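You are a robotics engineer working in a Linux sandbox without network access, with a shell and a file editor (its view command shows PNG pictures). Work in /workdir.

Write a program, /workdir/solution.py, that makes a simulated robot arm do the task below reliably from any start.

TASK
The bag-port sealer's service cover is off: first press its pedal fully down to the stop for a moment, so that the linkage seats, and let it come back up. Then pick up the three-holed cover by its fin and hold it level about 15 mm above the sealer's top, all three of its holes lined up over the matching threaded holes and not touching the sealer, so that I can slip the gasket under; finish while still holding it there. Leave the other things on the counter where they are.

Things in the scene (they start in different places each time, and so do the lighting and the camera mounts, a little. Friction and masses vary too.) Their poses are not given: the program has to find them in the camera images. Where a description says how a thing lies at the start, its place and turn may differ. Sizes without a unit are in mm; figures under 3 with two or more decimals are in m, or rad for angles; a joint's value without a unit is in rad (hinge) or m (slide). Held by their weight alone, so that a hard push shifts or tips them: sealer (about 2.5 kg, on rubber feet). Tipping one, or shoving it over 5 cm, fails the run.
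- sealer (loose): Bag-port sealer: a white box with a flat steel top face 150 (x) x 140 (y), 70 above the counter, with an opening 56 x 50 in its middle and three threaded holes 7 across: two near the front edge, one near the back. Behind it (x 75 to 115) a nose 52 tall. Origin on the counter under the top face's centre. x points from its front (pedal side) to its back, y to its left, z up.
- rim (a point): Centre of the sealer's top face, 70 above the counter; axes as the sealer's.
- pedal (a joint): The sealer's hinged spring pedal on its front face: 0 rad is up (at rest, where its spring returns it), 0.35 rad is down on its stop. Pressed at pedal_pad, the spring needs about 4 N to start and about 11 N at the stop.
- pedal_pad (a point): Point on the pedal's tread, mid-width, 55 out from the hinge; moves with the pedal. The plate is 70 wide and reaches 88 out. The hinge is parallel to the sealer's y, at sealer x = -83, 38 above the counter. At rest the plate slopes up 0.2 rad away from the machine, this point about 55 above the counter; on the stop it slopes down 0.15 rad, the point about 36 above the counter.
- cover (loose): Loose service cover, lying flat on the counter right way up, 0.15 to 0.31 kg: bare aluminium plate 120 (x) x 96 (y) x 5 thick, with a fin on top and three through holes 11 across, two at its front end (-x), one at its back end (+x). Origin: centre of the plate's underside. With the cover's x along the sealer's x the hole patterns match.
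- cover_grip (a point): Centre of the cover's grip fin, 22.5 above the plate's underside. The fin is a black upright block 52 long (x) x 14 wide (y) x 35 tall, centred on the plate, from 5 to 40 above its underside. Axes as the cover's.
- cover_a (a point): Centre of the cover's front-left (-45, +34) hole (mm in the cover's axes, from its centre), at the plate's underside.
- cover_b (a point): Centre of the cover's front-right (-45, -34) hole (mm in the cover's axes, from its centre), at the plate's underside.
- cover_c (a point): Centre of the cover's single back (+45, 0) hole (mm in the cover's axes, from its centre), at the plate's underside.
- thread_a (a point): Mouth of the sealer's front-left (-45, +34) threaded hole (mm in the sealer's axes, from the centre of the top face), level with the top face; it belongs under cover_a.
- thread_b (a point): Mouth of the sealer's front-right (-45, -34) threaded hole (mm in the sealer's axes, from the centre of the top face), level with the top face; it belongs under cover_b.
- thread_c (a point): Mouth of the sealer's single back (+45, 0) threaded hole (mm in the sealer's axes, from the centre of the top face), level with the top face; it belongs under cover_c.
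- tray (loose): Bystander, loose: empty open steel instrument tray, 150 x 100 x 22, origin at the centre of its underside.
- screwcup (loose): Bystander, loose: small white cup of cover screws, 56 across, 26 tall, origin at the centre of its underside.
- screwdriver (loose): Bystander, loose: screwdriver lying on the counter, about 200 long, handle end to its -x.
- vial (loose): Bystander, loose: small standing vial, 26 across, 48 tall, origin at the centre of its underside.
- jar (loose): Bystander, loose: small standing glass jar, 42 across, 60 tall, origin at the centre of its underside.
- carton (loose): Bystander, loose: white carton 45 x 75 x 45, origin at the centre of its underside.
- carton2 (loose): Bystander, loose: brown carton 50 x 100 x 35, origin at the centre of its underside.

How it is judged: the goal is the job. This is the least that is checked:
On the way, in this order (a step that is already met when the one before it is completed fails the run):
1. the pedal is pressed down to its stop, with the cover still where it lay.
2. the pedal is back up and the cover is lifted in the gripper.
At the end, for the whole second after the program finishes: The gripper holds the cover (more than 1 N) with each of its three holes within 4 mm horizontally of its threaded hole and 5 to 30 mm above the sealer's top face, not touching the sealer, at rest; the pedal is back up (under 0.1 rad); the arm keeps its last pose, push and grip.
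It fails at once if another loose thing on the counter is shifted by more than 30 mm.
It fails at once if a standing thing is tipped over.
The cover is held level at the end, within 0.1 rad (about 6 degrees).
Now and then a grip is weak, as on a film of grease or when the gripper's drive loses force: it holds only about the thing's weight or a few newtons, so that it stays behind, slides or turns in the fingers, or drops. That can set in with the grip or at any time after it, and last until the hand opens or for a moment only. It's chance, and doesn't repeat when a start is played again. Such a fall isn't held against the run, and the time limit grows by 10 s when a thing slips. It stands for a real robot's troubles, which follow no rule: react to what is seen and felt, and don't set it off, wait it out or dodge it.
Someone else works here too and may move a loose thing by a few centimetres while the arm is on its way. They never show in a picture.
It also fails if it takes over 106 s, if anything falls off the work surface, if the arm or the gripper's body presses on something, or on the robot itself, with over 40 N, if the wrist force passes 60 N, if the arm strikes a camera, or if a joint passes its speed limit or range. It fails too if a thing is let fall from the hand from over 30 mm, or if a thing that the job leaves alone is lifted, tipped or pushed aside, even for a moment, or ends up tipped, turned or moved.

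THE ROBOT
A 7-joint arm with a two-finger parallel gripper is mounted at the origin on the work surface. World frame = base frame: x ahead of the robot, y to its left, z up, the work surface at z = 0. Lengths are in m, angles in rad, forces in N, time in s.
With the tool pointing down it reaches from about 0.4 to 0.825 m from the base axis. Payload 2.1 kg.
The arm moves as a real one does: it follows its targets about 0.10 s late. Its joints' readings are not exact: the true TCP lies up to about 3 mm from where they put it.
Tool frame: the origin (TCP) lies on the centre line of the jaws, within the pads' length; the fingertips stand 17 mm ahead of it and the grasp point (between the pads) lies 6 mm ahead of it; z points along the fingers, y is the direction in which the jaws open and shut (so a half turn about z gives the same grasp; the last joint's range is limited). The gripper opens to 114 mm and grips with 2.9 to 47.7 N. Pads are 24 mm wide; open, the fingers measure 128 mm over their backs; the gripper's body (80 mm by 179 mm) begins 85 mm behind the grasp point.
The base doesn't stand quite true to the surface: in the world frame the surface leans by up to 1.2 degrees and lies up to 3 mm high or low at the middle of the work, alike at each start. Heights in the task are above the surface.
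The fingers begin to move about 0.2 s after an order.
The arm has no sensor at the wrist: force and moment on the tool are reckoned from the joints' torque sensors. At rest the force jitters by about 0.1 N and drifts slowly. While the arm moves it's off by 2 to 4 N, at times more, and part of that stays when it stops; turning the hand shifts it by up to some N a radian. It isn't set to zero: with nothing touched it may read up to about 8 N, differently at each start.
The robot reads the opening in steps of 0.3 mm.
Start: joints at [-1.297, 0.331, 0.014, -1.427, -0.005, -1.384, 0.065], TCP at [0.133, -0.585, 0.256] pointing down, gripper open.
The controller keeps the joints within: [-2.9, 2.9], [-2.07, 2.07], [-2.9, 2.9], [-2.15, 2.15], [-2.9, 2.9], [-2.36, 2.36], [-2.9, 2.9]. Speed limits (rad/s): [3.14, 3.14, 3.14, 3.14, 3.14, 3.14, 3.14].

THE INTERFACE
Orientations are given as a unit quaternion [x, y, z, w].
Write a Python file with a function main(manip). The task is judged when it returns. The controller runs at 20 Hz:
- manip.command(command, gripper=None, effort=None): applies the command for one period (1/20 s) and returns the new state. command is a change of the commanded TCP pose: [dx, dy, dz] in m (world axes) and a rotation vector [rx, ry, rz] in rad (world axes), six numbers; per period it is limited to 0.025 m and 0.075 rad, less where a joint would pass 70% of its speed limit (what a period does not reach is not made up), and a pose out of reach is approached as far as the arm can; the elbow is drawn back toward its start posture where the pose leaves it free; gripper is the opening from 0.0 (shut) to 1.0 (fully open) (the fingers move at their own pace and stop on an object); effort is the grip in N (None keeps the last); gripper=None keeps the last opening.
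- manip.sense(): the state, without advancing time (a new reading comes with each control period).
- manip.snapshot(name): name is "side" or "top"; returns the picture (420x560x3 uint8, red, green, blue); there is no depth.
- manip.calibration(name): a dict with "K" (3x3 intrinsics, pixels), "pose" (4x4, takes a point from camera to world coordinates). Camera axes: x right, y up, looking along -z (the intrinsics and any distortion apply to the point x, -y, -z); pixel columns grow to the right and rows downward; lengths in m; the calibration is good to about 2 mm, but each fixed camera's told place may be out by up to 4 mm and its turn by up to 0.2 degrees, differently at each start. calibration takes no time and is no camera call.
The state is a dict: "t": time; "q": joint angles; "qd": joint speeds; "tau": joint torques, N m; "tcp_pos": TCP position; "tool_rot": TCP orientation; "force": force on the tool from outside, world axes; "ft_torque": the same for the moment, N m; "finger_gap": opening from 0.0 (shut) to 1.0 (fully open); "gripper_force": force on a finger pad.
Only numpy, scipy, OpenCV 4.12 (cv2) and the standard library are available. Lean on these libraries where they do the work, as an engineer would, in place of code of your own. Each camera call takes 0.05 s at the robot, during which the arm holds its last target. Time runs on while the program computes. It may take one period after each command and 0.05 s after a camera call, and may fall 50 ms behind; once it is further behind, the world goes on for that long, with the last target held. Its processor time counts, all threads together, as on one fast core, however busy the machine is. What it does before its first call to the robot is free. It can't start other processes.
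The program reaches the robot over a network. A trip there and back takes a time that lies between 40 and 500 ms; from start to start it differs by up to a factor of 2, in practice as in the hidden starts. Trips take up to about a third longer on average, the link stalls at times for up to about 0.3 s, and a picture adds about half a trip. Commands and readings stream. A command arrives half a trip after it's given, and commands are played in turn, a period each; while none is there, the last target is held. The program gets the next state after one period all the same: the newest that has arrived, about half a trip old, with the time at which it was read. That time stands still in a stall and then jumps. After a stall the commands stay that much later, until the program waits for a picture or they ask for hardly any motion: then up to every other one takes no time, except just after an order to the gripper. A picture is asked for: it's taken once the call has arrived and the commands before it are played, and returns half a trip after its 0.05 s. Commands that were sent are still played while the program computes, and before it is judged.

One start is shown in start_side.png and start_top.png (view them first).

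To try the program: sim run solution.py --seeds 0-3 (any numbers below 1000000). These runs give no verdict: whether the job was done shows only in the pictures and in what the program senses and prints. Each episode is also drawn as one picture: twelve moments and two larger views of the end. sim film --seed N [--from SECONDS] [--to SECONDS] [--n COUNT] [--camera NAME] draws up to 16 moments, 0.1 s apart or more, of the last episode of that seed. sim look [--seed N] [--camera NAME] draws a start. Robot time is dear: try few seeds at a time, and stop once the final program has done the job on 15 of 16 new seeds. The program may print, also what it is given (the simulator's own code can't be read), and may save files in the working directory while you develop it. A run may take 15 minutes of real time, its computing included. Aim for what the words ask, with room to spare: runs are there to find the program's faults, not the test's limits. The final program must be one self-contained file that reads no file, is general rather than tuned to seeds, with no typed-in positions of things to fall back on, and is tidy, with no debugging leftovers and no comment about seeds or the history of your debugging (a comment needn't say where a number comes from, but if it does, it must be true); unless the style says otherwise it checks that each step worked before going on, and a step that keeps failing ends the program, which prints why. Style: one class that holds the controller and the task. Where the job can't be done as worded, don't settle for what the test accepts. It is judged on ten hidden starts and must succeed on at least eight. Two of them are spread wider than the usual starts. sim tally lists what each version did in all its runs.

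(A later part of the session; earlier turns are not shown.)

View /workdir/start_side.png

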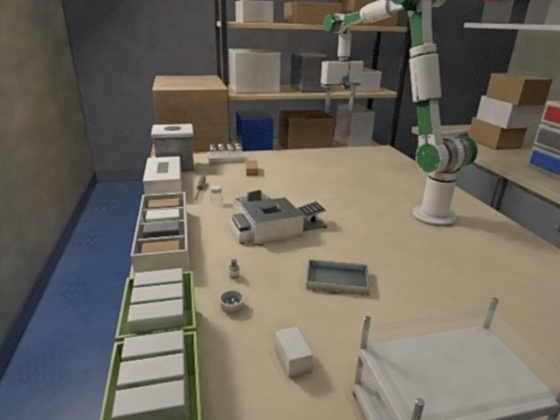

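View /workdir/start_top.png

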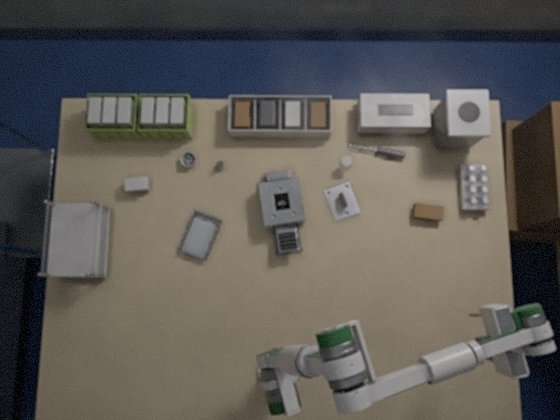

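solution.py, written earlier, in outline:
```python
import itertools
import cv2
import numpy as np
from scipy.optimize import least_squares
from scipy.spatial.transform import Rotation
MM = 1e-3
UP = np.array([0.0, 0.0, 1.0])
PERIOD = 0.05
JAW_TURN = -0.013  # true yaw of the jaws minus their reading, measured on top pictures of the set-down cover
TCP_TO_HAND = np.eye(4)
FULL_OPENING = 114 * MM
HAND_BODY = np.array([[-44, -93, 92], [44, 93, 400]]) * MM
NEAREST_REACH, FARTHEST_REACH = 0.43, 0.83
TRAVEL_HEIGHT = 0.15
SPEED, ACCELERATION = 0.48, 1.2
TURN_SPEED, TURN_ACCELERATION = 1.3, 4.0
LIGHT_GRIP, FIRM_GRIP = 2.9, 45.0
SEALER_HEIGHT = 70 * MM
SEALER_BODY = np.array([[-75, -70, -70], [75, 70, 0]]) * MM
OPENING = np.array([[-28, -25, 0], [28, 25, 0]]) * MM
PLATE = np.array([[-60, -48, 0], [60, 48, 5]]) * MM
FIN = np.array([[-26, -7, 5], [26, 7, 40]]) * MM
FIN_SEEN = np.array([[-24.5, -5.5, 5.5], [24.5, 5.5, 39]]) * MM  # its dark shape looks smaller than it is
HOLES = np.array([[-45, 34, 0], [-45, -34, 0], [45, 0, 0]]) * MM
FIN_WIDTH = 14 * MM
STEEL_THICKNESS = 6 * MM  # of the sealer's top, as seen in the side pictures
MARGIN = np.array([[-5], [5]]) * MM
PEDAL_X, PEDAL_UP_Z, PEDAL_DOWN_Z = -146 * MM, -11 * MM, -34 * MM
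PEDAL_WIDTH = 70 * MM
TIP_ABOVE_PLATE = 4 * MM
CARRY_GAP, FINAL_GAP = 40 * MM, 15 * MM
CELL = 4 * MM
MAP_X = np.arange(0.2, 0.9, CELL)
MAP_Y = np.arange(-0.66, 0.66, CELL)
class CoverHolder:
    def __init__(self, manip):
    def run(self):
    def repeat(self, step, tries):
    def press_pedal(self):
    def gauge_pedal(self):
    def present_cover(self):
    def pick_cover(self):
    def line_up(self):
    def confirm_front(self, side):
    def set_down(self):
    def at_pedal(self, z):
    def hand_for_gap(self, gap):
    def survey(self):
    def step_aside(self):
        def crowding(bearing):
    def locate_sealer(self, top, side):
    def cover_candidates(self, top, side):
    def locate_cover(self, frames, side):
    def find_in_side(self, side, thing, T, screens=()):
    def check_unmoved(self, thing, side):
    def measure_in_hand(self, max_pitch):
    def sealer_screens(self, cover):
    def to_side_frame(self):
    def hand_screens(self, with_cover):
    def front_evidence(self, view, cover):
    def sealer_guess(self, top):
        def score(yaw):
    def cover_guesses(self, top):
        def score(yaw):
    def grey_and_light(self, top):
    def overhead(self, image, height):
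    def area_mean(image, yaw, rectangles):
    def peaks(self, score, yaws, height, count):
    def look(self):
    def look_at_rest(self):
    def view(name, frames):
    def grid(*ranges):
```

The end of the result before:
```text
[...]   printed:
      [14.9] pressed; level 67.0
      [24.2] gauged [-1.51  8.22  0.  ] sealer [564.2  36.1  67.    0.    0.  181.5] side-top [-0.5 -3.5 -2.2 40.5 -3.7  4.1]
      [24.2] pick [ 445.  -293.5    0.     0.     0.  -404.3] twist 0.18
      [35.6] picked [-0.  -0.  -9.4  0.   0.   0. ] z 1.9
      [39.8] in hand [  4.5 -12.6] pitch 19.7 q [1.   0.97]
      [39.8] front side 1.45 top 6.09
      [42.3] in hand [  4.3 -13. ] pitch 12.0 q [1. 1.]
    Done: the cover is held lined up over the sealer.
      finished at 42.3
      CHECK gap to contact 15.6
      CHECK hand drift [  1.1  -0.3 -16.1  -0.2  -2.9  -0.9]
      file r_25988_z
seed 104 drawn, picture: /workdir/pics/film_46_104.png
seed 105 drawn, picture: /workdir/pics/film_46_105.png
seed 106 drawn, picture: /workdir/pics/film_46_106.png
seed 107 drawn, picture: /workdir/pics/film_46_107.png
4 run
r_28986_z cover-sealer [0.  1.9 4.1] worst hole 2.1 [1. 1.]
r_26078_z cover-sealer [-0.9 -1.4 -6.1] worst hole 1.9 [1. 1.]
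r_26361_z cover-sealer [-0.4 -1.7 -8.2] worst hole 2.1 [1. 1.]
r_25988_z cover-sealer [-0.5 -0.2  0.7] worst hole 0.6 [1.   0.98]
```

```bash
cd /workdir && cat dev/lib.py; python3 - <<'E'
import pickle, numpy as np, sys
from scipy.spatial.transform import Rotation as R
np.set_printoptions(precision=3,suppress=True,linewidth=220)
cams,log,pics=pickle.load(open('data/r_28986_z.pkl','rb'))
import solution as S
for g,st in log:
    if 40<st['t']<54:
        T=np.eye(4);T[:3,:3]=R.from_quat(st['tool_rot']).as_matrix();T[:3,3]=st['tcp_pos'];H=T@S.TCP_TO_HAND
        D=np.linalg.inv(g)@H
        print(f"{st['t']:.2f}",(D[:3,3]*1e3).round(1),(R.from_matrix(D[:3,:3]).as_rotvec()*1e3).round(1),round(H[2,3]*1e3,1),np.array(st['q']),np.abs(st['qd']).max().round(3))
for p in pics:
    st=p['state']
    if 40<st['t']<54: print(p['name'],st['t'],np.array(st['tcp_pos'])*1e3,np.array(st['qd']))
E
```

View /tmp/a.png

```text
import sys,pickle,glob,numpy as np,time,cv2;sys.path.insert(0,'/workdir')
from solution import *
np.set_printoptions(precision=2,suppress=True,linewidth=220)
class M:
    def __init__(s,cal,st): s.cal,s.st=cal,st
    def calibration(s,n): return s.cal[n]
    def sense(s): return s.st
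def load(f):
    cal,log,pics=pickle.load(open(f if '/' in f else f'/workdir/data/{f}.pkl','rb'));return CoverHolder(M(cal,log[0][1])),log,pics
def six(T): return np.r_[T[:3,3]*1e3,Rotation.from_matrix(T[:3,:3]).as_rotvec()*1e3].round(1)
def crop(c,im,name,P,r=(45,35),z=6):
    u=c.project(name,P).round().astype(int)
    o=cv2.resize(cv2.getRectSubPix(np.ascontiguousarray(im.astype(np.uint8)),(2*r[0]+1,2*r[1]+1),(int(u[0]),int(u[1]))),None,fx=z,fy=z,interpolation=cv2.INTER_CUBIC)
    return o,lambda p: tuple(int(a) for a in ((p-u+r+.5)*z).round())
def over(c,o,f,view,thing,T,screens=(),col=(0,255,0)):
    P,n,d,_,_=c.outline(thing,T,view['name'],screens);px=c.project(view['name'],c.apply(T,P));e,w=c.nearest_edges(view,px,n,d,1.5)
    for p,u,ww in zip(px,e,w):
        cv2.circle(o,f(p),1,col,-1)
        if ww>.3: cv2.circle(o,f(u),1,(255,0,0),-1)
def tile(t,n,f):
    while len(t)%n:t.append(t[0]*0)
    cv2.imwrite(f,np.vstack([np.hstack(t[i:i+n]) for i in range(0,len(t),n)])[...,::-1])
def dump(c,log,t0,t1,k=3):
    for i,(g,s) in enumerate(log):
        if t0<=s['t']<=t1 and i%k==0:
            c.state=s;print(round(s['t'],2),g[:3,3]*1e3,(c.hand()-g)[:3,3]*1e3,s['force'].round(1),round(c.gap()*1e3,1),round(s['gripper_force'],1))
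40.04 [-25.4  85.4   1.7] [   2.6   -2.2 -294.7] 118.8 [ 0.261  0.447  0.064 -1.538 -0.03  -1.154  0.912] 1.249
40.09 [-20.5  78.9   1.7] [   2.4   -2.4 -270.1] 118.8 [ 0.239  0.442  0.066 -1.544 -0.031 -1.152  0.85 ] 1.232
40.14 [-16.2  71.1   1.7] [   2.2   -2.6 -241.5] 118.9 [ 0.218  0.438  0.068 -1.551 -0.031 -1.151  0.789] 1.206
40.19 [-12.6  62.2   1.8] [   2.    -2.7 -208.6] 118.9 [ 0.198  0.434  0.069 -1.556 -0.032 -1.149  0.729] 1.17
40.23 [-9.9 53.8  1.8] [   1.8   -2.8 -180.6] 118.9 [ 0.182  0.431  0.07  -1.561 -0.032 -1.147  0.684] 1.014
40.28 [-7.2 43.4  1.8] [   1.7   -2.8 -147.1] 118.9 [ 0.164  0.428  0.071 -1.566 -0.032 -1.146  0.633] 0.993
40.33 [-4.7 33.6  1.8] [   1.6   -2.9 -115.6] 118.9 [ 0.147  0.424  0.072 -1.571 -0.033 -1.144  0.586] 0.869
40.38 [-2.9 26.   1.8] [  1.5  -2.9 -92.3] 118.9 [ 0.134  0.422  0.072 -1.574 -0.033 -1.143  0.55 ] 0.804
40.42 [-1.2 18.9  1.8] [  1.4  -2.9 -72.1] 119.0 [ 0.122  0.42   0.072 -1.578 -0.033 -1.142  0.518] 0.727
40.48 [ 0.5 10.1  1.9] [  0.   -3.  -47.8] 119.0 [ 0.109  0.417  0.071 -1.581 -0.033 -1.141  0.481] 0.605
40.52 [1.  4.8 1.9] [ -0.8  -1.5 -30. ] 119.0 [ 0.101  0.416  0.072 -1.584 -0.033 -1.142  0.455] 0.47
40.58 [0.6 1.3 1.9] [ -1.4   1.2 -16. ] 119.0 [ 0.095  0.414  0.072 -1.585 -0.033 -1.145  0.435] 0.303
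40.63 [ 0.4 -1.1  1.7] [-2.2  2.7 -6.9] 118.8 [ 0.092  0.414  0.072 -1.587 -0.033 -1.145  0.423] 0.14
40.69 [ 0.9 -1.   1.4] [-0.5  0.8 -2.7] 118.5 [ 0.091  0.414  0.071 -1.588 -0.032 -1.142  0.417] 0.054
40.74 [ 1.  -0.2  1.1] [ 0.6 -0.5 -0.5] 118.2 [ 0.093  0.414  0.071 -1.588 -0.031 -1.14   0.415] 0.045
40.78 [0.9 0.8 1. ] [ 1.  -1.4  1.4] 118.1 [ 0.095  0.414  0.07  -1.589 -0.03  -1.139  0.415] 0.047
40.84 [0.6 2.  0.8] [ 2.5 -1.6  2.5] 117.9 [ 0.097  0.414  0.069 -1.589 -0.029 -1.137  0.414] 0.024
40.89 [0.8 1.6 0.8] [ 2.  -2.5  2.3] 117.9 [ 0.097  0.414  0.068 -1.589 -0.029 -1.137  0.414] 0.038
40.94 [0.9 1.  0.8] [ 1.5 -2.8  1.6] 117.9 [ 0.098  0.414  0.066 -1.589 -0.029 -1.136  0.414] 0.036
40.98 [0.9 0.7 0.8] [ 1.4 -2.6  1.2] 117.9 [ 0.099  0.414  0.065 -1.59  -0.028 -1.136  0.413] 0.031
41.02 [0.7 0.6 0.8] [ 1.2 -2.4  0.8] 117.9 [ 0.1    0.414  0.063 -1.59  -0.028 -1.137  0.413] 0.028
41.08 [0.7 0.5 0.8] [ 1.2 -2.4  0.6] 117.9 [ 0.101  0.414  0.062 -1.59  -0.027 -1.137  0.413] 0.025
41.13 [0.5 0.4 0.8] [ 1.1 -2.3  0.5] 117.9 [ 0.102  0.414  0.06  -1.59  -0.027 -1.137  0.412] 0.024
41.18 [0.3 0.3 0.8] [ 0.9 -1.9  0.4] 118.0 [ 0.103  0.414  0.059 -1.59  -0.026 -1.137  0.412] 0.023
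41.23 [0.2 0.2 0.9] [ 0.8 -1.8  0.3] 118.0 [ 0.103  0.414  0.058 -1.59  -0.026 -1.137  0.412] 0.023
41.26 [0.2 0.1 0.9] [ 0.7 -1.7  0.3] 118.0 [ 0.104  0.414  0.058 -1.59  -0.026 -1.137  0.412] 0.022
41.29 [0.1 0.1 0.9] [ 0.7 -1.6  0.3] 118.0 [ 0.104  0.414  0.057 -1.59  -0.025 -1.137  0.411] 0.021
41.39 [-0.1 -0.   0.9] [ 0.5 -1.4  0.2] 118.0 [ 0.106  0.414  0.055 -1.59  -0.024 -1.138  0.411] 0.02
41.44 [-0.2 -0.1  0.9] [ 0.5 -1.3  0.2] 118.1 [ 0.107  0.414  0.054 -1.59  -0.024 -1.138  0.41 ] 0.02
41.48 [-0.3 -0.1  0.9] [ 0.4 -1.3  0.1] 118.1 [ 0.107  0.414  0.053 -1.59  -0.024 -1.138  0.41 ] 0.019
41.53 [-0.4 -0.1  0.9] [ 0.3 -1.1  0.1] 118.0 [ 0.108  0.414  0.052 -1.59  -0.023 -1.138  0.41 ] 0.02
41.59 [-0.5 -0.2  0.6] [ 0.2 -0.6  0.1] 117.7 [ 0.109  0.414  0.051 -1.59  -0.023 -1.138  0.409] 0.018
41.64 [-0.6 -0.2  0.3] [-0.  -0.2  0.1] 117.4 [ 0.109  0.415  0.05  -1.59  -0.022 -1.138  0.409] 0.017
41.69 [-0.7 -0.3  0. ] [-0.2  0.4  0.1] 117.2 [ 0.11   0.415  0.049 -1.59  -0.022 -1.138  0.409] 0.018
41.73 [-0.8 -0.3 -0.2] [-0.4  0.8  0.1] 117.0 [ 0.111  0.416  0.048 -1.59  -0.022 -1.138  0.409] 0.018
41.77 [-0.9 -0.4 -0.4] [-0.5  1.1  0.1] 116.8 [ 0.111  0.416  0.048 -1.59  -0.021 -1.138  0.408] 0.017
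41.79 [-0.9 -0.4 -0.4] [-0.6  1.2  0.1] 116.7 [ 0.111  0.416  0.047 -1.59  -0.021 -1.138  0.408] 0.017
41.84 [-1.  -0.4 -0.6] [-0.7  1.6  0.1] 116.5 [ 0.112  0.416  0.046 -1.59  -0.021 -1.138  0.408] 0.017
41.94 [-1.2 -0.5 -0.8] [-0.9  2.1  0. ] 116.3 [ 0.113  0.417  0.045 -1.589 -0.02  -1.138  0.407] 0.016
41.99 [-1.  -0.4 -0.7] [-0.8  1.9  0. ] 116.4 [ 0.114  0.417  0.044 -1.589 -0.02  -1.138  0.407] 0.016
42.03 [0.2 0.1 0.1] [ 0.1 -0.4 -0. ] 116.5 [ 0.114  0.417  0.043 -1.588 -0.019 -1.138  0.407] 0.015
42.08 [0.2 0.1 0.1] [ 0.1 -0.3  0. ] 116.7 [ 0.115  0.417  0.043 -1.588 -0.019 -1.138  0.407] 0.015
42.08 [-0.3 -0.1 -0.3] [-0.3  0.6  0. ] 116.7 [ 0.115  0.417  0.043 -1.588 -0.019 -1.138  0.407] 0.015
42.08 [-0.6 -0.3 -0.4] [-0.5  1.1  0. ] 116.7 [ 0.115  0.417  0.043 -1.588 -0.019 -1.138  0.407] 0.015
42.21 [-0.3 -0.1 -0.2] [-0.2  0.5  0. ] 116.9 [ 0.116  0.418  0.041 -1.587 -0.018 -1.138  0.406] 0.015
42.28 [-0.2 -0.1 -0.1] [-0.2  0.3  0. ] 117.0 [ 0.117  0.418  0.04  -1.587 -0.018 -1.138  0.405] 0.014
42.33 [-0.2 -0.1 -0.1] [-0.2  0.3  0. ] 117.0 [ 0.118  0.418  0.039 -1.586 -0.017 -1.138  0.405] 0.014
42.37 [-0.1 -0.1 -0.1] [-0.1  0.3  0. ] 117.0 [ 0.118  0.418  0.038 -1.586 -0.017 -1.138  0.405] 0.013
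44.76 [1.  0.4 0.7] [ 0.8 -1.8 -0. ] 117.9 [ 0.123  0.419  0.032 -1.583 -0.014 -1.138  0.403] 0.001
44.84 [1.  0.4 0.7] [ 0.8 -1.8 -0. ] 117.9 [ 0.123  0.419  0.032 -1.583 -0.014 -1.138  0.403] 0.001
44.90 [1.  0.4 0.7] [ 0.8 -1.8 -0. ] 117.9 [ 0.123  0.419  0.032 -1.583 -0.014 -1.138  0.403] 0.0
44.97 [1.  0.4 0.7] [ 0.8 -1.8 -0. ] 117.9 [ 0.123  0.419  0.032 -1.583 -0.014 -1.138  0.403] 0.001
45.00 [1.  0.4 0.7] [ 0.8 -1.8 -0. ] 117.9 [ 0.123  0.419  0.032 -1.583 -0.014 -1.138  0.403] 0.0
45.02 [1.  0.4 0.7] [ 0.8 -1.8 -0. ] 117.9 [ 0.123  0.419  0.032 -1.583 -0.014 -1.138  0.403] 0.001
45.08 [1.  0.4 0.7] [ 0.8 -1.8 -0. ] 117.9 [ 0.123  0.419  0.032 -1.583 -0.014 -1.138  0.403] 0.001
45.13 [1.  0.4 0.7] [ 0.8 -1.8 -0. ] 117.9 [ 0.123  0.419  0.032 -1.583 -0.014 -1.138  0.403] 0.002
45.21 [1.  0.4 0.7] [ 0.8 -1.7 -0. ] 117.9 [ 0.123  0.419  0.032 -1.583 -0.014 -1.138  0.403] 0.001
45.26 [0.9 0.4 0.7] [ 0.8 -1.7 -0. ] 117.9 [ 0.123  0.419  0.032 -1.583 -0.014 -1.138  0.403] 0.01
45.32 [0.9 0.4 0.7] [ 0.8 -1.8 -0.1] 117.9 [ 0.123  0.419  0.031 -1.583 -0.014 -1.138  0.403] 0.01
45.37 [0.9 0.3 0.8] [ 0.7 -1.6 -0.1] 117.9 [ 0.124  0.419  0.031 -1.583 -0.014 -1.138  0.402] 0.011
45.42 [0.9 0.4 0.7] [ 0.7 -1.6 -0.1] 117.9 [ 0.124  0.419  0.03  -1.583 -0.014 -1.138  0.402] 0.01
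45.46 [0.9 0.4 0.7] [ 0.7 -1.6 -0.1] 117.9 [ 0.125  0.419  0.03  -1.582 -0.013 -1.138  0.402] 0.011
45.51 [0.9 0.4 0.7] [ 0.7 -1.6 -0.1] 117.9 [ 0.125  0.42   0.029 -1.582 -0.013 -1.138  0.402] 0.01
45.57 [0.9 0.4 0.7] [ 0.7 -1.6 -0.1] 117.9 [ 0.125  0.42   0.029 -1.582 -0.013 -1.138  0.402] 0.01
45.60 [0.9 0.4 0.7] [ 0.7 -1.6 -0.1] 117.9 [ 0.126  0.42   0.028 -1.582 -0.013 -1.138  0.402] 0.01
45.65 [0.9 0.4 0.7] [ 0.7 -1.6 -0. ] 117.9 [ 0.126  0.42   0.028 -1.582 -0.013 -1.138  0.401] 0.009
45.71 [0.9 0.4 0.7] [ 0.7 -1.6 -0. ] 117.9 [ 0.126  0.42   0.027 -1.582 -0.012 -1.138  0.401] 0.01
45.75 [0.9 0.4 0.7] [ 0.7 -1.6 -0. ] 117.9 [ 0.127  0.42   0.027 -1.582 -0.012 -1.138  0.401] 0.01
45.80 [0.9 0.4 0.7] [ 0.7 -1.6 -0. ] 117.9 [ 0.127  0.42   0.026 -1.582 -0.012 -1.138  0.401] 0.009
45.87 [0.9 0.4 0.7] [ 0.7 -1.6 -0. ] 117.9 [ 0.128  0.42   0.026 -1.582 -0.012 -1.138  0.401] 0.01
45.92 [0.9 0.4 0.7] [ 0.7 -1.6 -0. ] 117.9 [ 0.128  0.42   0.025 -1.582 -0.011 -1.138  0.401] 0.008
45.96 [0.9 0.4 0.7] [ 0.7 -1.6 -0. ] 117.9 [ 0.128  0.42   0.025 -1.582 -0.011 -1.138  0.4  ] 0.008
45.99 [0.9 0.4 0.7] [ 0.7 -1.6 -0. ] 117.9 [ 0.128  0.42   0.025 -1.582 -0.011 -1.138  0.4  ] 0.009
46.04 [0.9 0.4 0.7] [ 0.7 -1.6 -0. ] 117.9 [ 0.129  0.42   0.024 -1.582 -0.011 -1.138  0.4  ] 0.009
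46.09 [0.9 0.4 0.7] [ 0.7 -1.6 -0. ] 117.9 [ 0.129  0.42   0.024 -1.581 -0.011 -1.138  0.4  ] 0.009
46.17 [0.9 0.4 0.7] [ 0.7 -1.6 -0. ] 117.9 [ 0.129  0.421  0.023 -1.581 -0.01  -1.138  0.4  ] 0.008
46.18 [0.9 0.4 0.7] [ 0.7 -1.6 -0. ] 117.9 [ 0.13   0.421  0.023 -1.581 -0.01  -1.138  0.4  ] 0.007
46.23 [0.9 0.4 0.7] [ 0.7 -1.6 -0. ] 117.9 [ 0.13   0.421  0.023 -1.581 -0.01  -1.138  0.4  ] 0.008
46.32 [0.9 0.4 0.7] [ 0.7 -1.6 -0. ] 117.9 [ 0.13   0.421  0.022 -1.581 -0.01  -1.138  0.399] 0.007
46.36 [0.9 0.4 0.7] [ 0.7 -1.6 -0. ] 117.9 [ 0.131  0.421  0.022 -1.581 -0.01  -1.138  0.399] 0.007
46.40 [0.9 0.4 0.7] [ 0.7 -1.6 -0. ] 117.9 [ 0.131  0.421  0.021 -1.581 -0.01  -1.138  0.399] 0.007
46.45 [0.9 0.4 0.7] [ 0.7 -1.6 -0. ] 117.9 [ 0.131  0.421  0.021 -1.581 -0.009 -1.138  0.399] 0.007
46.52 [0.9 0.4 0.7] [ 0.7 -1.7 -0. ] 117.9 [ 0.131  0.421  0.021 -1.581 -0.009 -1.138  0.399] 0.006
46.57 [ 0.  0. -0.] [ 0. -0. -0.] 117.9 [ 0.132  0.421  0.02  -1.581 -0.009 -1.138  0.399] 0.008
46.62 [0.2 0.1 0.2] [ 0.2 -0.4 -0. ] 117.9 [ 0.132  0.421  0.02  -1.581 -0.009 -1.138  0.399] 0.006
46.66 [0.7 0.3 0.5] [ 0.5 -1.2 -0. ] 117.9 [ 0.132  0.421  0.02  -1.581 -0.009 -1.138  0.399] 0.007
46.69 [0.9 0.4 0.7] [ 0.7 -1.7 -0. ] 117.9 [ 0.132  0.421  0.019 -1.581 -0.009 -1.138  0.398] 0.007
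46.74 [0.9 0.4 0.7] [ 0.7 -1.7 -0. ] 117.9 [ 0.133  0.421  0.019 -1.581 -0.009 -1.138  0.398] 0.007
46.80 [0.9 0.4 0.7] [ 0.7 -1.7 -0. ] 117.9 [ 0.133  0.421  0.019 -1.581 -0.008 -1.138  0.398] 0.006
46.84 [0.9 0.4 0.7] [ 0.7 -1.7 -0. ] 117.9 [ 0.133  0.421  0.018 -1.581 -0.008 -1.138  0.398] 0.007
46.86 [0.9 0.4 0.7] [ 0.7 -1.7 -0. ] 117.9 [ 0.133  0.421  0.018 -1.58  -0.008 -1.138  0.398] 0.007
46.97 [0.9 0.4 0.7] [ 0.7 -1.7 -0. ] 117.8 [ 0.134  0.421  0.018 -1.58  -0.008 -1.138  0.398] 0.006
46.98 [0.9 0.4 0.7] [ 0.7 -1.6 -0. ] 117.8 [ 0.134  0.421  0.018 -1.58  -0.008 -1.138  0.398] 0.006
47.01 [0.9 0.4 0.7] [ 0.7 -1.6 -0. ] 117.8 [ 0.134  0.421  0.017 -1.58  -0.008 -1.138  0.398] 0.006
47.12 [0.8 0.4 0.7] [ 0.7 -1.6 -0. ] 117.8 [ 0.134  0.421  0.017 -1.58  -0.008 -1.138  0.397] 0.007
47.13 [0.8 0.4 0.7] [ 0.7 -1.6 -0. ] 117.8 [ 0.134  0.421  0.017 -1.58  -0.007 -1.138  0.397] 0.006
47.17 [0.8 0.3 0.7] [ 0.7 -1.5 -0. ] 117.8 [ 0.135  0.421  0.016 -1.58  -0.007 -1.138  0.397] 0.005
47.22 [0.8 0.3 0.7] [ 0.7 -1.5 -0. ] 117.8 [ 0.135  0.422  0.016 -1.58  -0.007 -1.138  0.397] 0.005
47.27 [0.8 0.3 0.7] [ 0.6 -1.5 -0. ] 117.8 [ 0.135  0.422  0.016 -1.58  -0.007 -1.138  0.397] 0.005
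47.35 [0.8 0.3 0.6] [ 0.7 -1.6 -0. ] 117.8 [ 0.135  0.422  0.015 -1.58  -0.007 -1.138  0.397] 0.006
47.42 [0.8 0.3 0.6] [ 0.6 -1.5 -0. ] 117.7 [ 0.136  0.422  0.015 -1.58  -0.007 -1.138  0.397] 0.005
47.43 [0.8 0.3 0.6] [ 0.6 -1.5 -0. ] 117.7 [ 0.136  0.422  0.015 -1.58  -0.007 -1.138  0.397] 0.005
47.48 [0.7 0.3 0.6] [ 0.6 -1.4 -0. ] 117.7 [ 0.136  0.422  0.015 -1.58  -0.007 -1.138  0.397] 0.007
47.57 [0.7 0.3 0.5] [ 0.6 -1.4 -0. ] 117.7 [ 0.136  0.422  0.014 -1.58  -0.006 -1.138  0.397] 0.006
47.58 [0.7 0.3 0.5] [ 0.6 -1.3 -0. ] 117.7 [ 0.136  0.422  0.014 -1.58  -0.006 -1.138  0.397] 0.005
47.63 [0.7 0.3 0.5] [ 0.6 -1.3 -0. ] 117.6 [ 0.137  0.422  0.014 -1.58  -0.006 -1.138  0.396] 0.004
47.71 [0.6 0.3 0.5] [ 0.5 -1.2 -0. ] 117.6 [ 0.137  0.422  0.013 -1.58  -0.006 -1.138  0.396] 0.005
47.77 [0.6 0.3 0.5] [ 0.5 -1.2 -0. ] 117.6 [ 0.137  0.422  0.013 -1.58  -0.006 -1.138  0.396] 0.005
47.81 [0.6 0.3 0.4] [ 0.5 -1.2 -0. ] 117.6 [ 0.137  0.422  0.013 -1.58  -0.006 -1.138  0.396] 0.004
47.86 [0.6 0.2 0.4] [ 0.5 -1.2 -0. ] 117.6 [ 0.137  0.422  0.013 -1.58  -0.006 -1.138  0.396] 0.004
47.92 [0.6 0.2 0.4] [ 0.5 -1.1 -0. ] 117.5 [ 0.137  0.422  0.013 -1.58  -0.006 -1.138  0.396] 0.004
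47.97 [0.5 0.2 0.4] [ 0.5 -1.1 -0. ] 117.5 [ 0.138  0.422  0.012 -1.58  -0.006 -1.138  0.396] 0.005
48.02 [0.5 0.2 0.4] [ 0.5 -1.1 -0. ] 117.5 [ 0.138  0.422  0.012 -1.58  -0.006 -1.138  0.396] 0.003
48.06 [0.5 0.2 0.4] [ 0.4 -1.  -0. ] 117.5 [ 0.138  0.422  0.012 -1.58  -0.005 -1.138  0.396] 0.003
48.95 [ 0.1  0.1 -0. ] [ 0.1 -0.3 -0. ] 117.1 [ 0.139  0.423  0.01  -1.581 -0.005 -1.138  0.395] 0.001
49.00 [0.2 0.1 0.8] [ 0.1 -0.3 -0. ] 117.1 [ 0.139  0.423  0.01  -1.581 -0.005 -1.138  0.395] 0.001
49.05 [0.2 0.1 2.9] [ 0.1 -0.3 -0. ] 117.1 [ 0.139  0.423  0.01  -1.581 -0.005 -1.138  0.395] 0.001
49.10 [0.2 0.1 6.1] [ 0.1 -0.3 -0. ] 117.1 [ 0.139  0.423  0.01  -1.581 -0.005 -1.138  0.395] 0.001
49.15 [0.3 0.1 9.8] [ 0.1 -0.3 -0. ] 117.1 [ 0.139  0.423  0.01  -1.581 -0.005 -1.138  0.395] 0.001
49.21 [ 0.4  0.1 13.7] [ 0.1 -0.3 -0. ] 117.1 [ 0.139  0.423  0.01  -1.581 -0.005 -1.138  0.395] 0.001
49.26 [ 0.4  0.1 17.4] [ 0.1 -0.3 -0. ] 117.1 [ 0.139  0.423  0.01  -1.581 -0.005 -1.138  0.395] 0.001
49.27 [ 0.5  0.1 20.6] [ 0.1 -0.3 -0. ] 117.1 [ 0.139  0.423  0.01  -1.581 -0.005 -1.138  0.395] 0.001
49.33 [ 0.5  0.1 22.7] [ 0.1 -0.3 -0. ] 117.1 [ 0.139  0.423  0.01  -1.581 -0.005 -1.138  0.395] 0.002
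49.39 [ 0.5  0.  23.4] [ 0.1 -0.4  0. ] 116.9 [ 0.139  0.423  0.01  -1.581 -0.005 -1.137  0.395] 0.013
49.45 [ 0.5 -0.  22.1] [ 0.  -0.5 -0.1] 115.7 [ 0.139  0.424  0.01  -1.583 -0.005 -1.135  0.395] 0.077
49.48 [ 0.5 -0.  20.7] [ 0.2 -0.7 -0.1] 114.3 [ 0.139  0.425  0.01  -1.585 -0.005 -1.132  0.395] 0.106
49.52 [ 0.5  0.  18.3] [ 0.2 -0.8 -0.1] 111.8 [ 0.14   0.427  0.01  -1.587 -0.005 -1.127  0.395] 0.131
49.60 [ 0.3  0.  12.8] [ 0.2 -0.3 -0. ] 106.3 [ 0.14   0.432  0.009 -1.593 -0.004 -1.116  0.395] 0.148
49.62 [ 0.2  0.  10.8] [ 0.1 -0.1 -0. ] 104.4 [ 0.14   0.434  0.009 -1.596 -0.004 -1.112  0.395] 0.148
49.67 [-0. -0.  7.] [-0.1  0.4 -0. ] 100.5 [ 0.141  0.437  0.009 -1.6   -0.004 -1.105  0.395] 0.137
49.76 [-0.3 -0.1  2. ] [-0.3  1.1  0.1] 95.5 [ 0.141  0.442  0.008 -1.605 -0.004 -1.095  0.395] 0.081
49.78 [-0.4 -0.1  1. ] [-0.4  1.2  0.1] 94.5 [ 0.141  0.443  0.008 -1.606 -0.004 -1.094  0.395] 0.061
49.83 [-0.4 -0.1 -0. ] [-0.4  1.2  0. ] 93.5 [ 0.141  0.444  0.008 -1.607 -0.004 -1.092  0.395] 0.026
49.91 [-0.1 -0.  -0.2] [-0.1  0.2  0.1] 93.4 [ 0.141  0.444  0.008 -1.607 -0.004 -1.09   0.395] 0.016
49.95 [ 0.1  0.  -0.2] [ 0.  -0.3  0. ] 93.4 [ 0.141  0.444  0.008 -1.607 -0.004 -1.09   0.395] 0.009
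50.01 [ 0.  -0.  -0.2] [ 0.  -0.1 -0. ] 93.4 [ 0.142  0.444  0.007 -1.607 -0.004 -1.09   0.395] 0.006
50.06 [ 0.  -0.  -0.2] [-0.  -0.1 -0. ] 93.4 [ 0.142  0.444  0.007 -1.607 -0.004 -1.09   0.395] 0.003
50.95 [-0.1 -0.  -0.1] [ 0.  -0.1 -0. ] 93.4 [ 0.143  0.444  0.006 -1.607 -0.003 -1.09   0.394] 0.001
51.01 [-0.1 -0.   0.4] [ 0.  -0.1 -0. ] 93.4 [ 0.143  0.444  0.006 -1.607 -0.003 -1.09   0.394] 0.001
51.06 [-0.1 -0.   0.9] [ 0.  -0.1  0. ] 93.4 [ 0.143  0.444  0.006 -1.607 -0.003 -1.09   0.394] 0.001
51.12 [-0.1 -0.   1.4] [ 0.  -0.1  0. ] 93.4 [ 0.143  0.444  0.006 -1.607 -0.003 -1.09   0.394] 0.001
51.17 [-0.1 -0.   1.9] [-0.  0. -0.] 93.4 [ 0.143  0.444  0.006 -1.607 -0.003 -1.09   0.394] 0.003
51.23 [-0.1 -0.1  2.4] [-0.   0.1 -0. ] 93.4 [ 0.143  0.444  0.006 -1.607 -0.003 -1.09   0.394] 0.001
51.26 [-0.1 -0.1  2.9] [-0.   0.1  0. ] 93.4 [ 0.143  0.444  0.006 -1.607 -0.003 -1.09   0.394] 0.001
51.31 [-0.1 -0.1  3.4] [-0.   0.1 -0. ] 93.4 [ 0.143  0.444  0.006 -1.607 -0.003 -1.09   0.394] 0.001
51.37 [-0.1 -0.1  3.8] [-0.1  0.1  0. ] 93.4 [ 0.143  0.444  0.006 -1.607 -0.003 -1.09   0.394] 0.005
51.43 [-0.1 -0.   3.6] [-0.1  0.4 -0.1] 93.0 [ 0.143  0.445  0.006 -1.607 -0.003 -1.09   0.394] 0.01
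51.47 [-0.  -0.   3.5] [-0.1  0.3 -0. ] 92.8 [ 0.143  0.445  0.006 -1.607 -0.003 -1.089  0.394] 0.018
51.52 [0.3 0.1 3.5] [ 0.1 -0.3 -0.1] 92.5 [ 0.143  0.446  0.006 -1.607 -0.003 -1.088  0.394] 0.025
51.58 [0.7 0.3 3.3] [ 0.4 -1.1 -0.1] 92.1 [ 0.143  0.446  0.006 -1.607 -0.003 -1.087  0.394] 0.024
51.62 [0.8 0.3 3.3] [ 0.6 -1.5  0. ] 91.9 [ 0.143  0.447  0.005 -1.608 -0.003 -1.086  0.394] 0.031
51.67 [0.8 0.4 3.2] [ 0.7 -1.7 -0. ] 91.4 [ 0.143  0.447  0.005 -1.608 -0.003 -1.085  0.394] 0.014
51.72 [0.6 0.3 3. ] [ 0.5 -1.2 -0. ] 90.8 [ 0.143  0.448  0.005 -1.609 -0.003 -1.084  0.394] 0.018
51.77 [0.5 0.2 2.8] [ 0.4 -0.9  0. ] 90.1 [ 0.143  0.448  0.005 -1.61  -0.003 -1.083  0.394] 0.014
51.83 [0.3 0.2 2.9] [ 0.2 -0.5 -0. ] 89.8 [ 0.143  0.448  0.005 -1.61  -0.002 -1.082  0.394] 0.008
51.88 [0.3 0.1 3.1] [ 0.2 -0.5  0.1] 89.5 [ 0.144  0.449  0.005 -1.61  -0.002 -1.082  0.394] 0.013
51.92 [0.3 0.1 3.4] [ 0.2 -0.6  0. ] 89.3 [ 0.144  0.449  0.005 -1.611 -0.002 -1.081  0.394] 0.011
51.98 [0.2 0.1 3.5] [ 0.2 -0.4 -0. ] 89.0 [ 0.144  0.449  0.005 -1.611 -0.002 -1.081  0.394] 0.009
52.02 [0.2 0.1 3.4] [ 0.2 -0.4  0.1] 88.7 [ 0.144  0.449  0.005 -1.611 -0.002 -1.08   0.394] 0.014
52.08 [0.2 0.1 3.4] [ 0.2 -0.4  0. ] 88.4 [ 0.144  0.45   0.005 -1.612 -0.002 -1.08   0.394] 0.013
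52.12 [0.1 0.  3.3] [ 0.1 -0.3 -0. ] 88.0 [ 0.144  0.45   0.004 -1.612 -0.002 -1.079  0.394] 0.015
52.18 [0.1 0.  3.1] [ 0.1 -0.3  0. ] 87.5 [ 0.144  0.451  0.004 -1.613 -0.002 -1.078  0.393] 0.017
52.23 [0.1 0.  3. ] [ 0.1 -0.3 -0. ] 87.0 [ 0.144  0.451  0.004 -1.613 -0.002 -1.077  0.393] 0.019
52.27 [0.1 0.  3.1] [ 0.1 -0.2 -0. ] 86.6 [ 0.144  0.452  0.004 -1.613 -0.002 -1.076  0.393] 0.02
52.32 [0.1 0.  3.1] [ 0.1 -0.2 -0. ] 86.2 [ 0.144  0.452  0.004 -1.614 -0.002 -1.076  0.393] 0.018
52.38 [0.  0.  3.1] [ 0.  -0.1  0. ] 85.7 [ 0.144  0.452  0.004 -1.614 -0.002 -1.075  0.393] 0.013
52.42 [0.  0.  3.2] [ 0. -0. -0.] 85.4 [ 0.144  0.453  0.004 -1.615 -0.002 -1.074  0.393] 0.011
52.47 [0.  0.  3.5] [ 0.1 -0.1 -0. ] 85.2 [ 0.144  0.453  0.004 -1.615 -0.002 -1.074  0.393] 0.01
52.49 [0.1 0.  3.6] [ 0.1 -0.2  0.1] 85.0 [ 0.144  0.453  0.004 -1.615 -0.002 -1.073  0.393] 0.012
52.49 [0.1 0.  3.9] [ 0.1 -0.2  0.1] 85.0 [ 0.144  0.453  0.004 -1.615 -0.002 -1.073  0.393] 0.012
52.62 [0.1 0.  3.2] [ 0.1 -0.2 -0. ] 84.3 [ 0.145  0.454  0.003 -1.616 -0.002 -1.072  0.393] 0.016
52.67 [0.1 0.  2.8] [ 0.1 -0.2  0. ] 83.8 [ 0.145  0.454  0.003 -1.616 -0.002 -1.071  0.393] 0.019
52.73 [0.1 0.  2.6] [ 0.1 -0.2 -0. ] 83.2 [ 0.145  0.455  0.003 -1.617 -0.002 -1.07   0.393] 0.018
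52.78 [0.  0.  2.7] [ 0. -0. -0.] 82.8 [ 0.145  0.456  0.003 -1.617 -0.002 -1.069  0.393] 0.007
52.83 [-0.  0.  3.] [-0.   0.1 -0. ] 82.6 [ 0.145  0.456  0.003 -1.617 -0.002 -1.069  0.393] 0.004
52.86 [-0.   0.   3.5] [ 0.  0. -0.] 82.5 [ 0.145  0.456  0.003 -1.617 -0.002 -1.069  0.393] 0.008
52.90 [0.1 0.  3.9] [ 0.1 -0.3  0.1] 82.5 [ 0.145  0.456  0.003 -1.617 -0.002 -1.068  0.393] 0.013
52.98 [0.1 0.  3.4] [ 0.1 -0.4  0. ] 81.9 [ 0.145  0.456  0.003 -1.618 -0.002 -1.067  0.393] 0.011
53.02 [ 0.1 -0.   3.2] [ 0.  -0.2  0. ] 81.6 [ 0.145  0.457  0.003 -1.618 -0.002 -1.066  0.393] 0.01
53.07 [0.  0.  3.3] [ 0.1 -0.1 -0.1] 81.3 [ 0.145  0.457  0.003 -1.619 -0.001 -1.066  0.393] 0.011
53.13 [0.  0.  3.4] [ 0.1 -0.1  0. ] 81.0 [ 0.145  0.457  0.003 -1.619 -0.001 -1.065  0.393] 0.014
53.17 [0.1 0.  3.5] [ 0.1 -0.3 -0. ] 80.8 [ 0.145  0.458  0.003 -1.619 -0.001 -1.065  0.393] 0.017
53.22 [0.1 0.  3.4] [ 0.1 -0.3 -0. ] 80.4 [ 0.145  0.458  0.003 -1.619 -0.001 -1.064  0.393] 0.018
53.27 [0.4 0.1 3.4] [ 0.3 -1.   0.2] 80.2 [ 0.145  0.458  0.002 -1.619 -0.001 -1.063  0.393] 0.032
53.33 [0.8 0.2 3.6] [ 0.6 -1.9  0.2] 80.0 [ 0.145  0.459  0.002 -1.62  -0.001 -1.061  0.393] 0.014
53.38 [1.  0.2 3.7] [ 0.7 -2.5  0.1] 79.8 [ 0.145  0.459  0.002 -1.62  -0.001 -1.061  0.392] 0.014
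53.43 [1.1 0.2 2.6] [ 0.9 -2.9  0. ] 79.7 [ 0.145  0.459  0.002 -1.62  -0.001 -1.06   0.392] 0.013
53.47 [1.2 0.2 0.7] [ 1.  -3.1  0. ] 79.6 [ 0.145  0.459  0.002 -1.62  -0.001 -1.059  0.392] 0.017
53.52 [ 1.4  0.3 -0.5] [ 1.1 -3.6 -0. ] 79.5 [ 0.146  0.459  0.002 -1.62  -0.001 -1.059  0.392] 0.015
53.56 [ 1.5  0.3 -0.6] [ 1.2 -3.9 -0. ] 79.4 [ 0.146  0.459  0.002 -1.62  -0.001 -1.058  0.392] 0.012
53.63 [ 1.7  0.3 -0.8] [ 1.3 -4.4 -0.1] 79.2 [ 0.146  0.46   0.001 -1.62  -0.001 -1.057  0.392] 0.008
53.67 [ 1.8  0.3 -0.8] [ 1.4 -4.6 -0.1] 79.1 [ 0.146  0.46   0.001 -1.62  -0.001 -1.057  0.392] 0.011
53.72 [ 1.9  0.3 -0.9] [ 1.5 -5.   0. ] 79.0 [ 0.146  0.46   0.001 -1.62  -0.001 -1.056  0.392] 0.01
53.77 [ 2.   0.3 -0.9] [ 1.6 -5.3  0.1] 79.0 [ 0.146  0.46   0.001 -1.62  -0.001 -1.056  0.392] 0.002
53.77 [ 2.   0.3 -0.9] [ 1.6 -5.3  0.1] 79.0 [ 0.146  0.46   0.001 -1.62  -0.001 -1.056  0.392] 0.002
53.77 [ 2.   0.3 -0.9] [ 1.6 -5.3  0.1] 79.0 [ 0.146  0.46   0.001 -1.62  -0.001 -1.056  0.392] 0.002
53.77 [ 2.   0.3 -0.9] [ 1.6 -5.3  0.1] 79.0 [ 0.146  0.46   0.001 -1.62  -0.001 -1.056  0.392] 0.002
53.77 [ 2.   0.3 -0.9] [ 1.6 -5.3  0.1] 79.0 [ 0.146  0.46   0.001 -1.62  -0.001 -1.056  0.392] 0.002
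53.98 [ 1.8  0.4 -0.9] [ 1.6 -4.7 -2.8] 79.1 [ 0.146  0.46   0.001 -1.62  -0.001 -1.057  0.395] 0.065
side 43.0583 [605.43   52.219 134.849] [ 0.     0.001  0.     0.001  0.001 -0.002 -0.001]
side 43.6417 [605.322  52.195 134.852] [-0.    -0.    -0.     0.    -0.001  0.001  0.   ]
side 44.1917 [605.325  52.198 134.858] [-0.001 -0.    -0.001  0.     0.    -0.    -0.001]
side 44.7083 [605.324  52.197 134.857] [ 0.    -0.001 -0.001  0.     0.001  0.001 -0.001]
side 48.65 [604.465  52.088 134.09 ] [ 0.001 -0.    -0.     0.001 -0.001  0.001 -0.001]
side 50.6583 [603.862  52.151 110.406] [ 0.     0.     0.    -0.001 -0.001  0.001 -0.   ]
```

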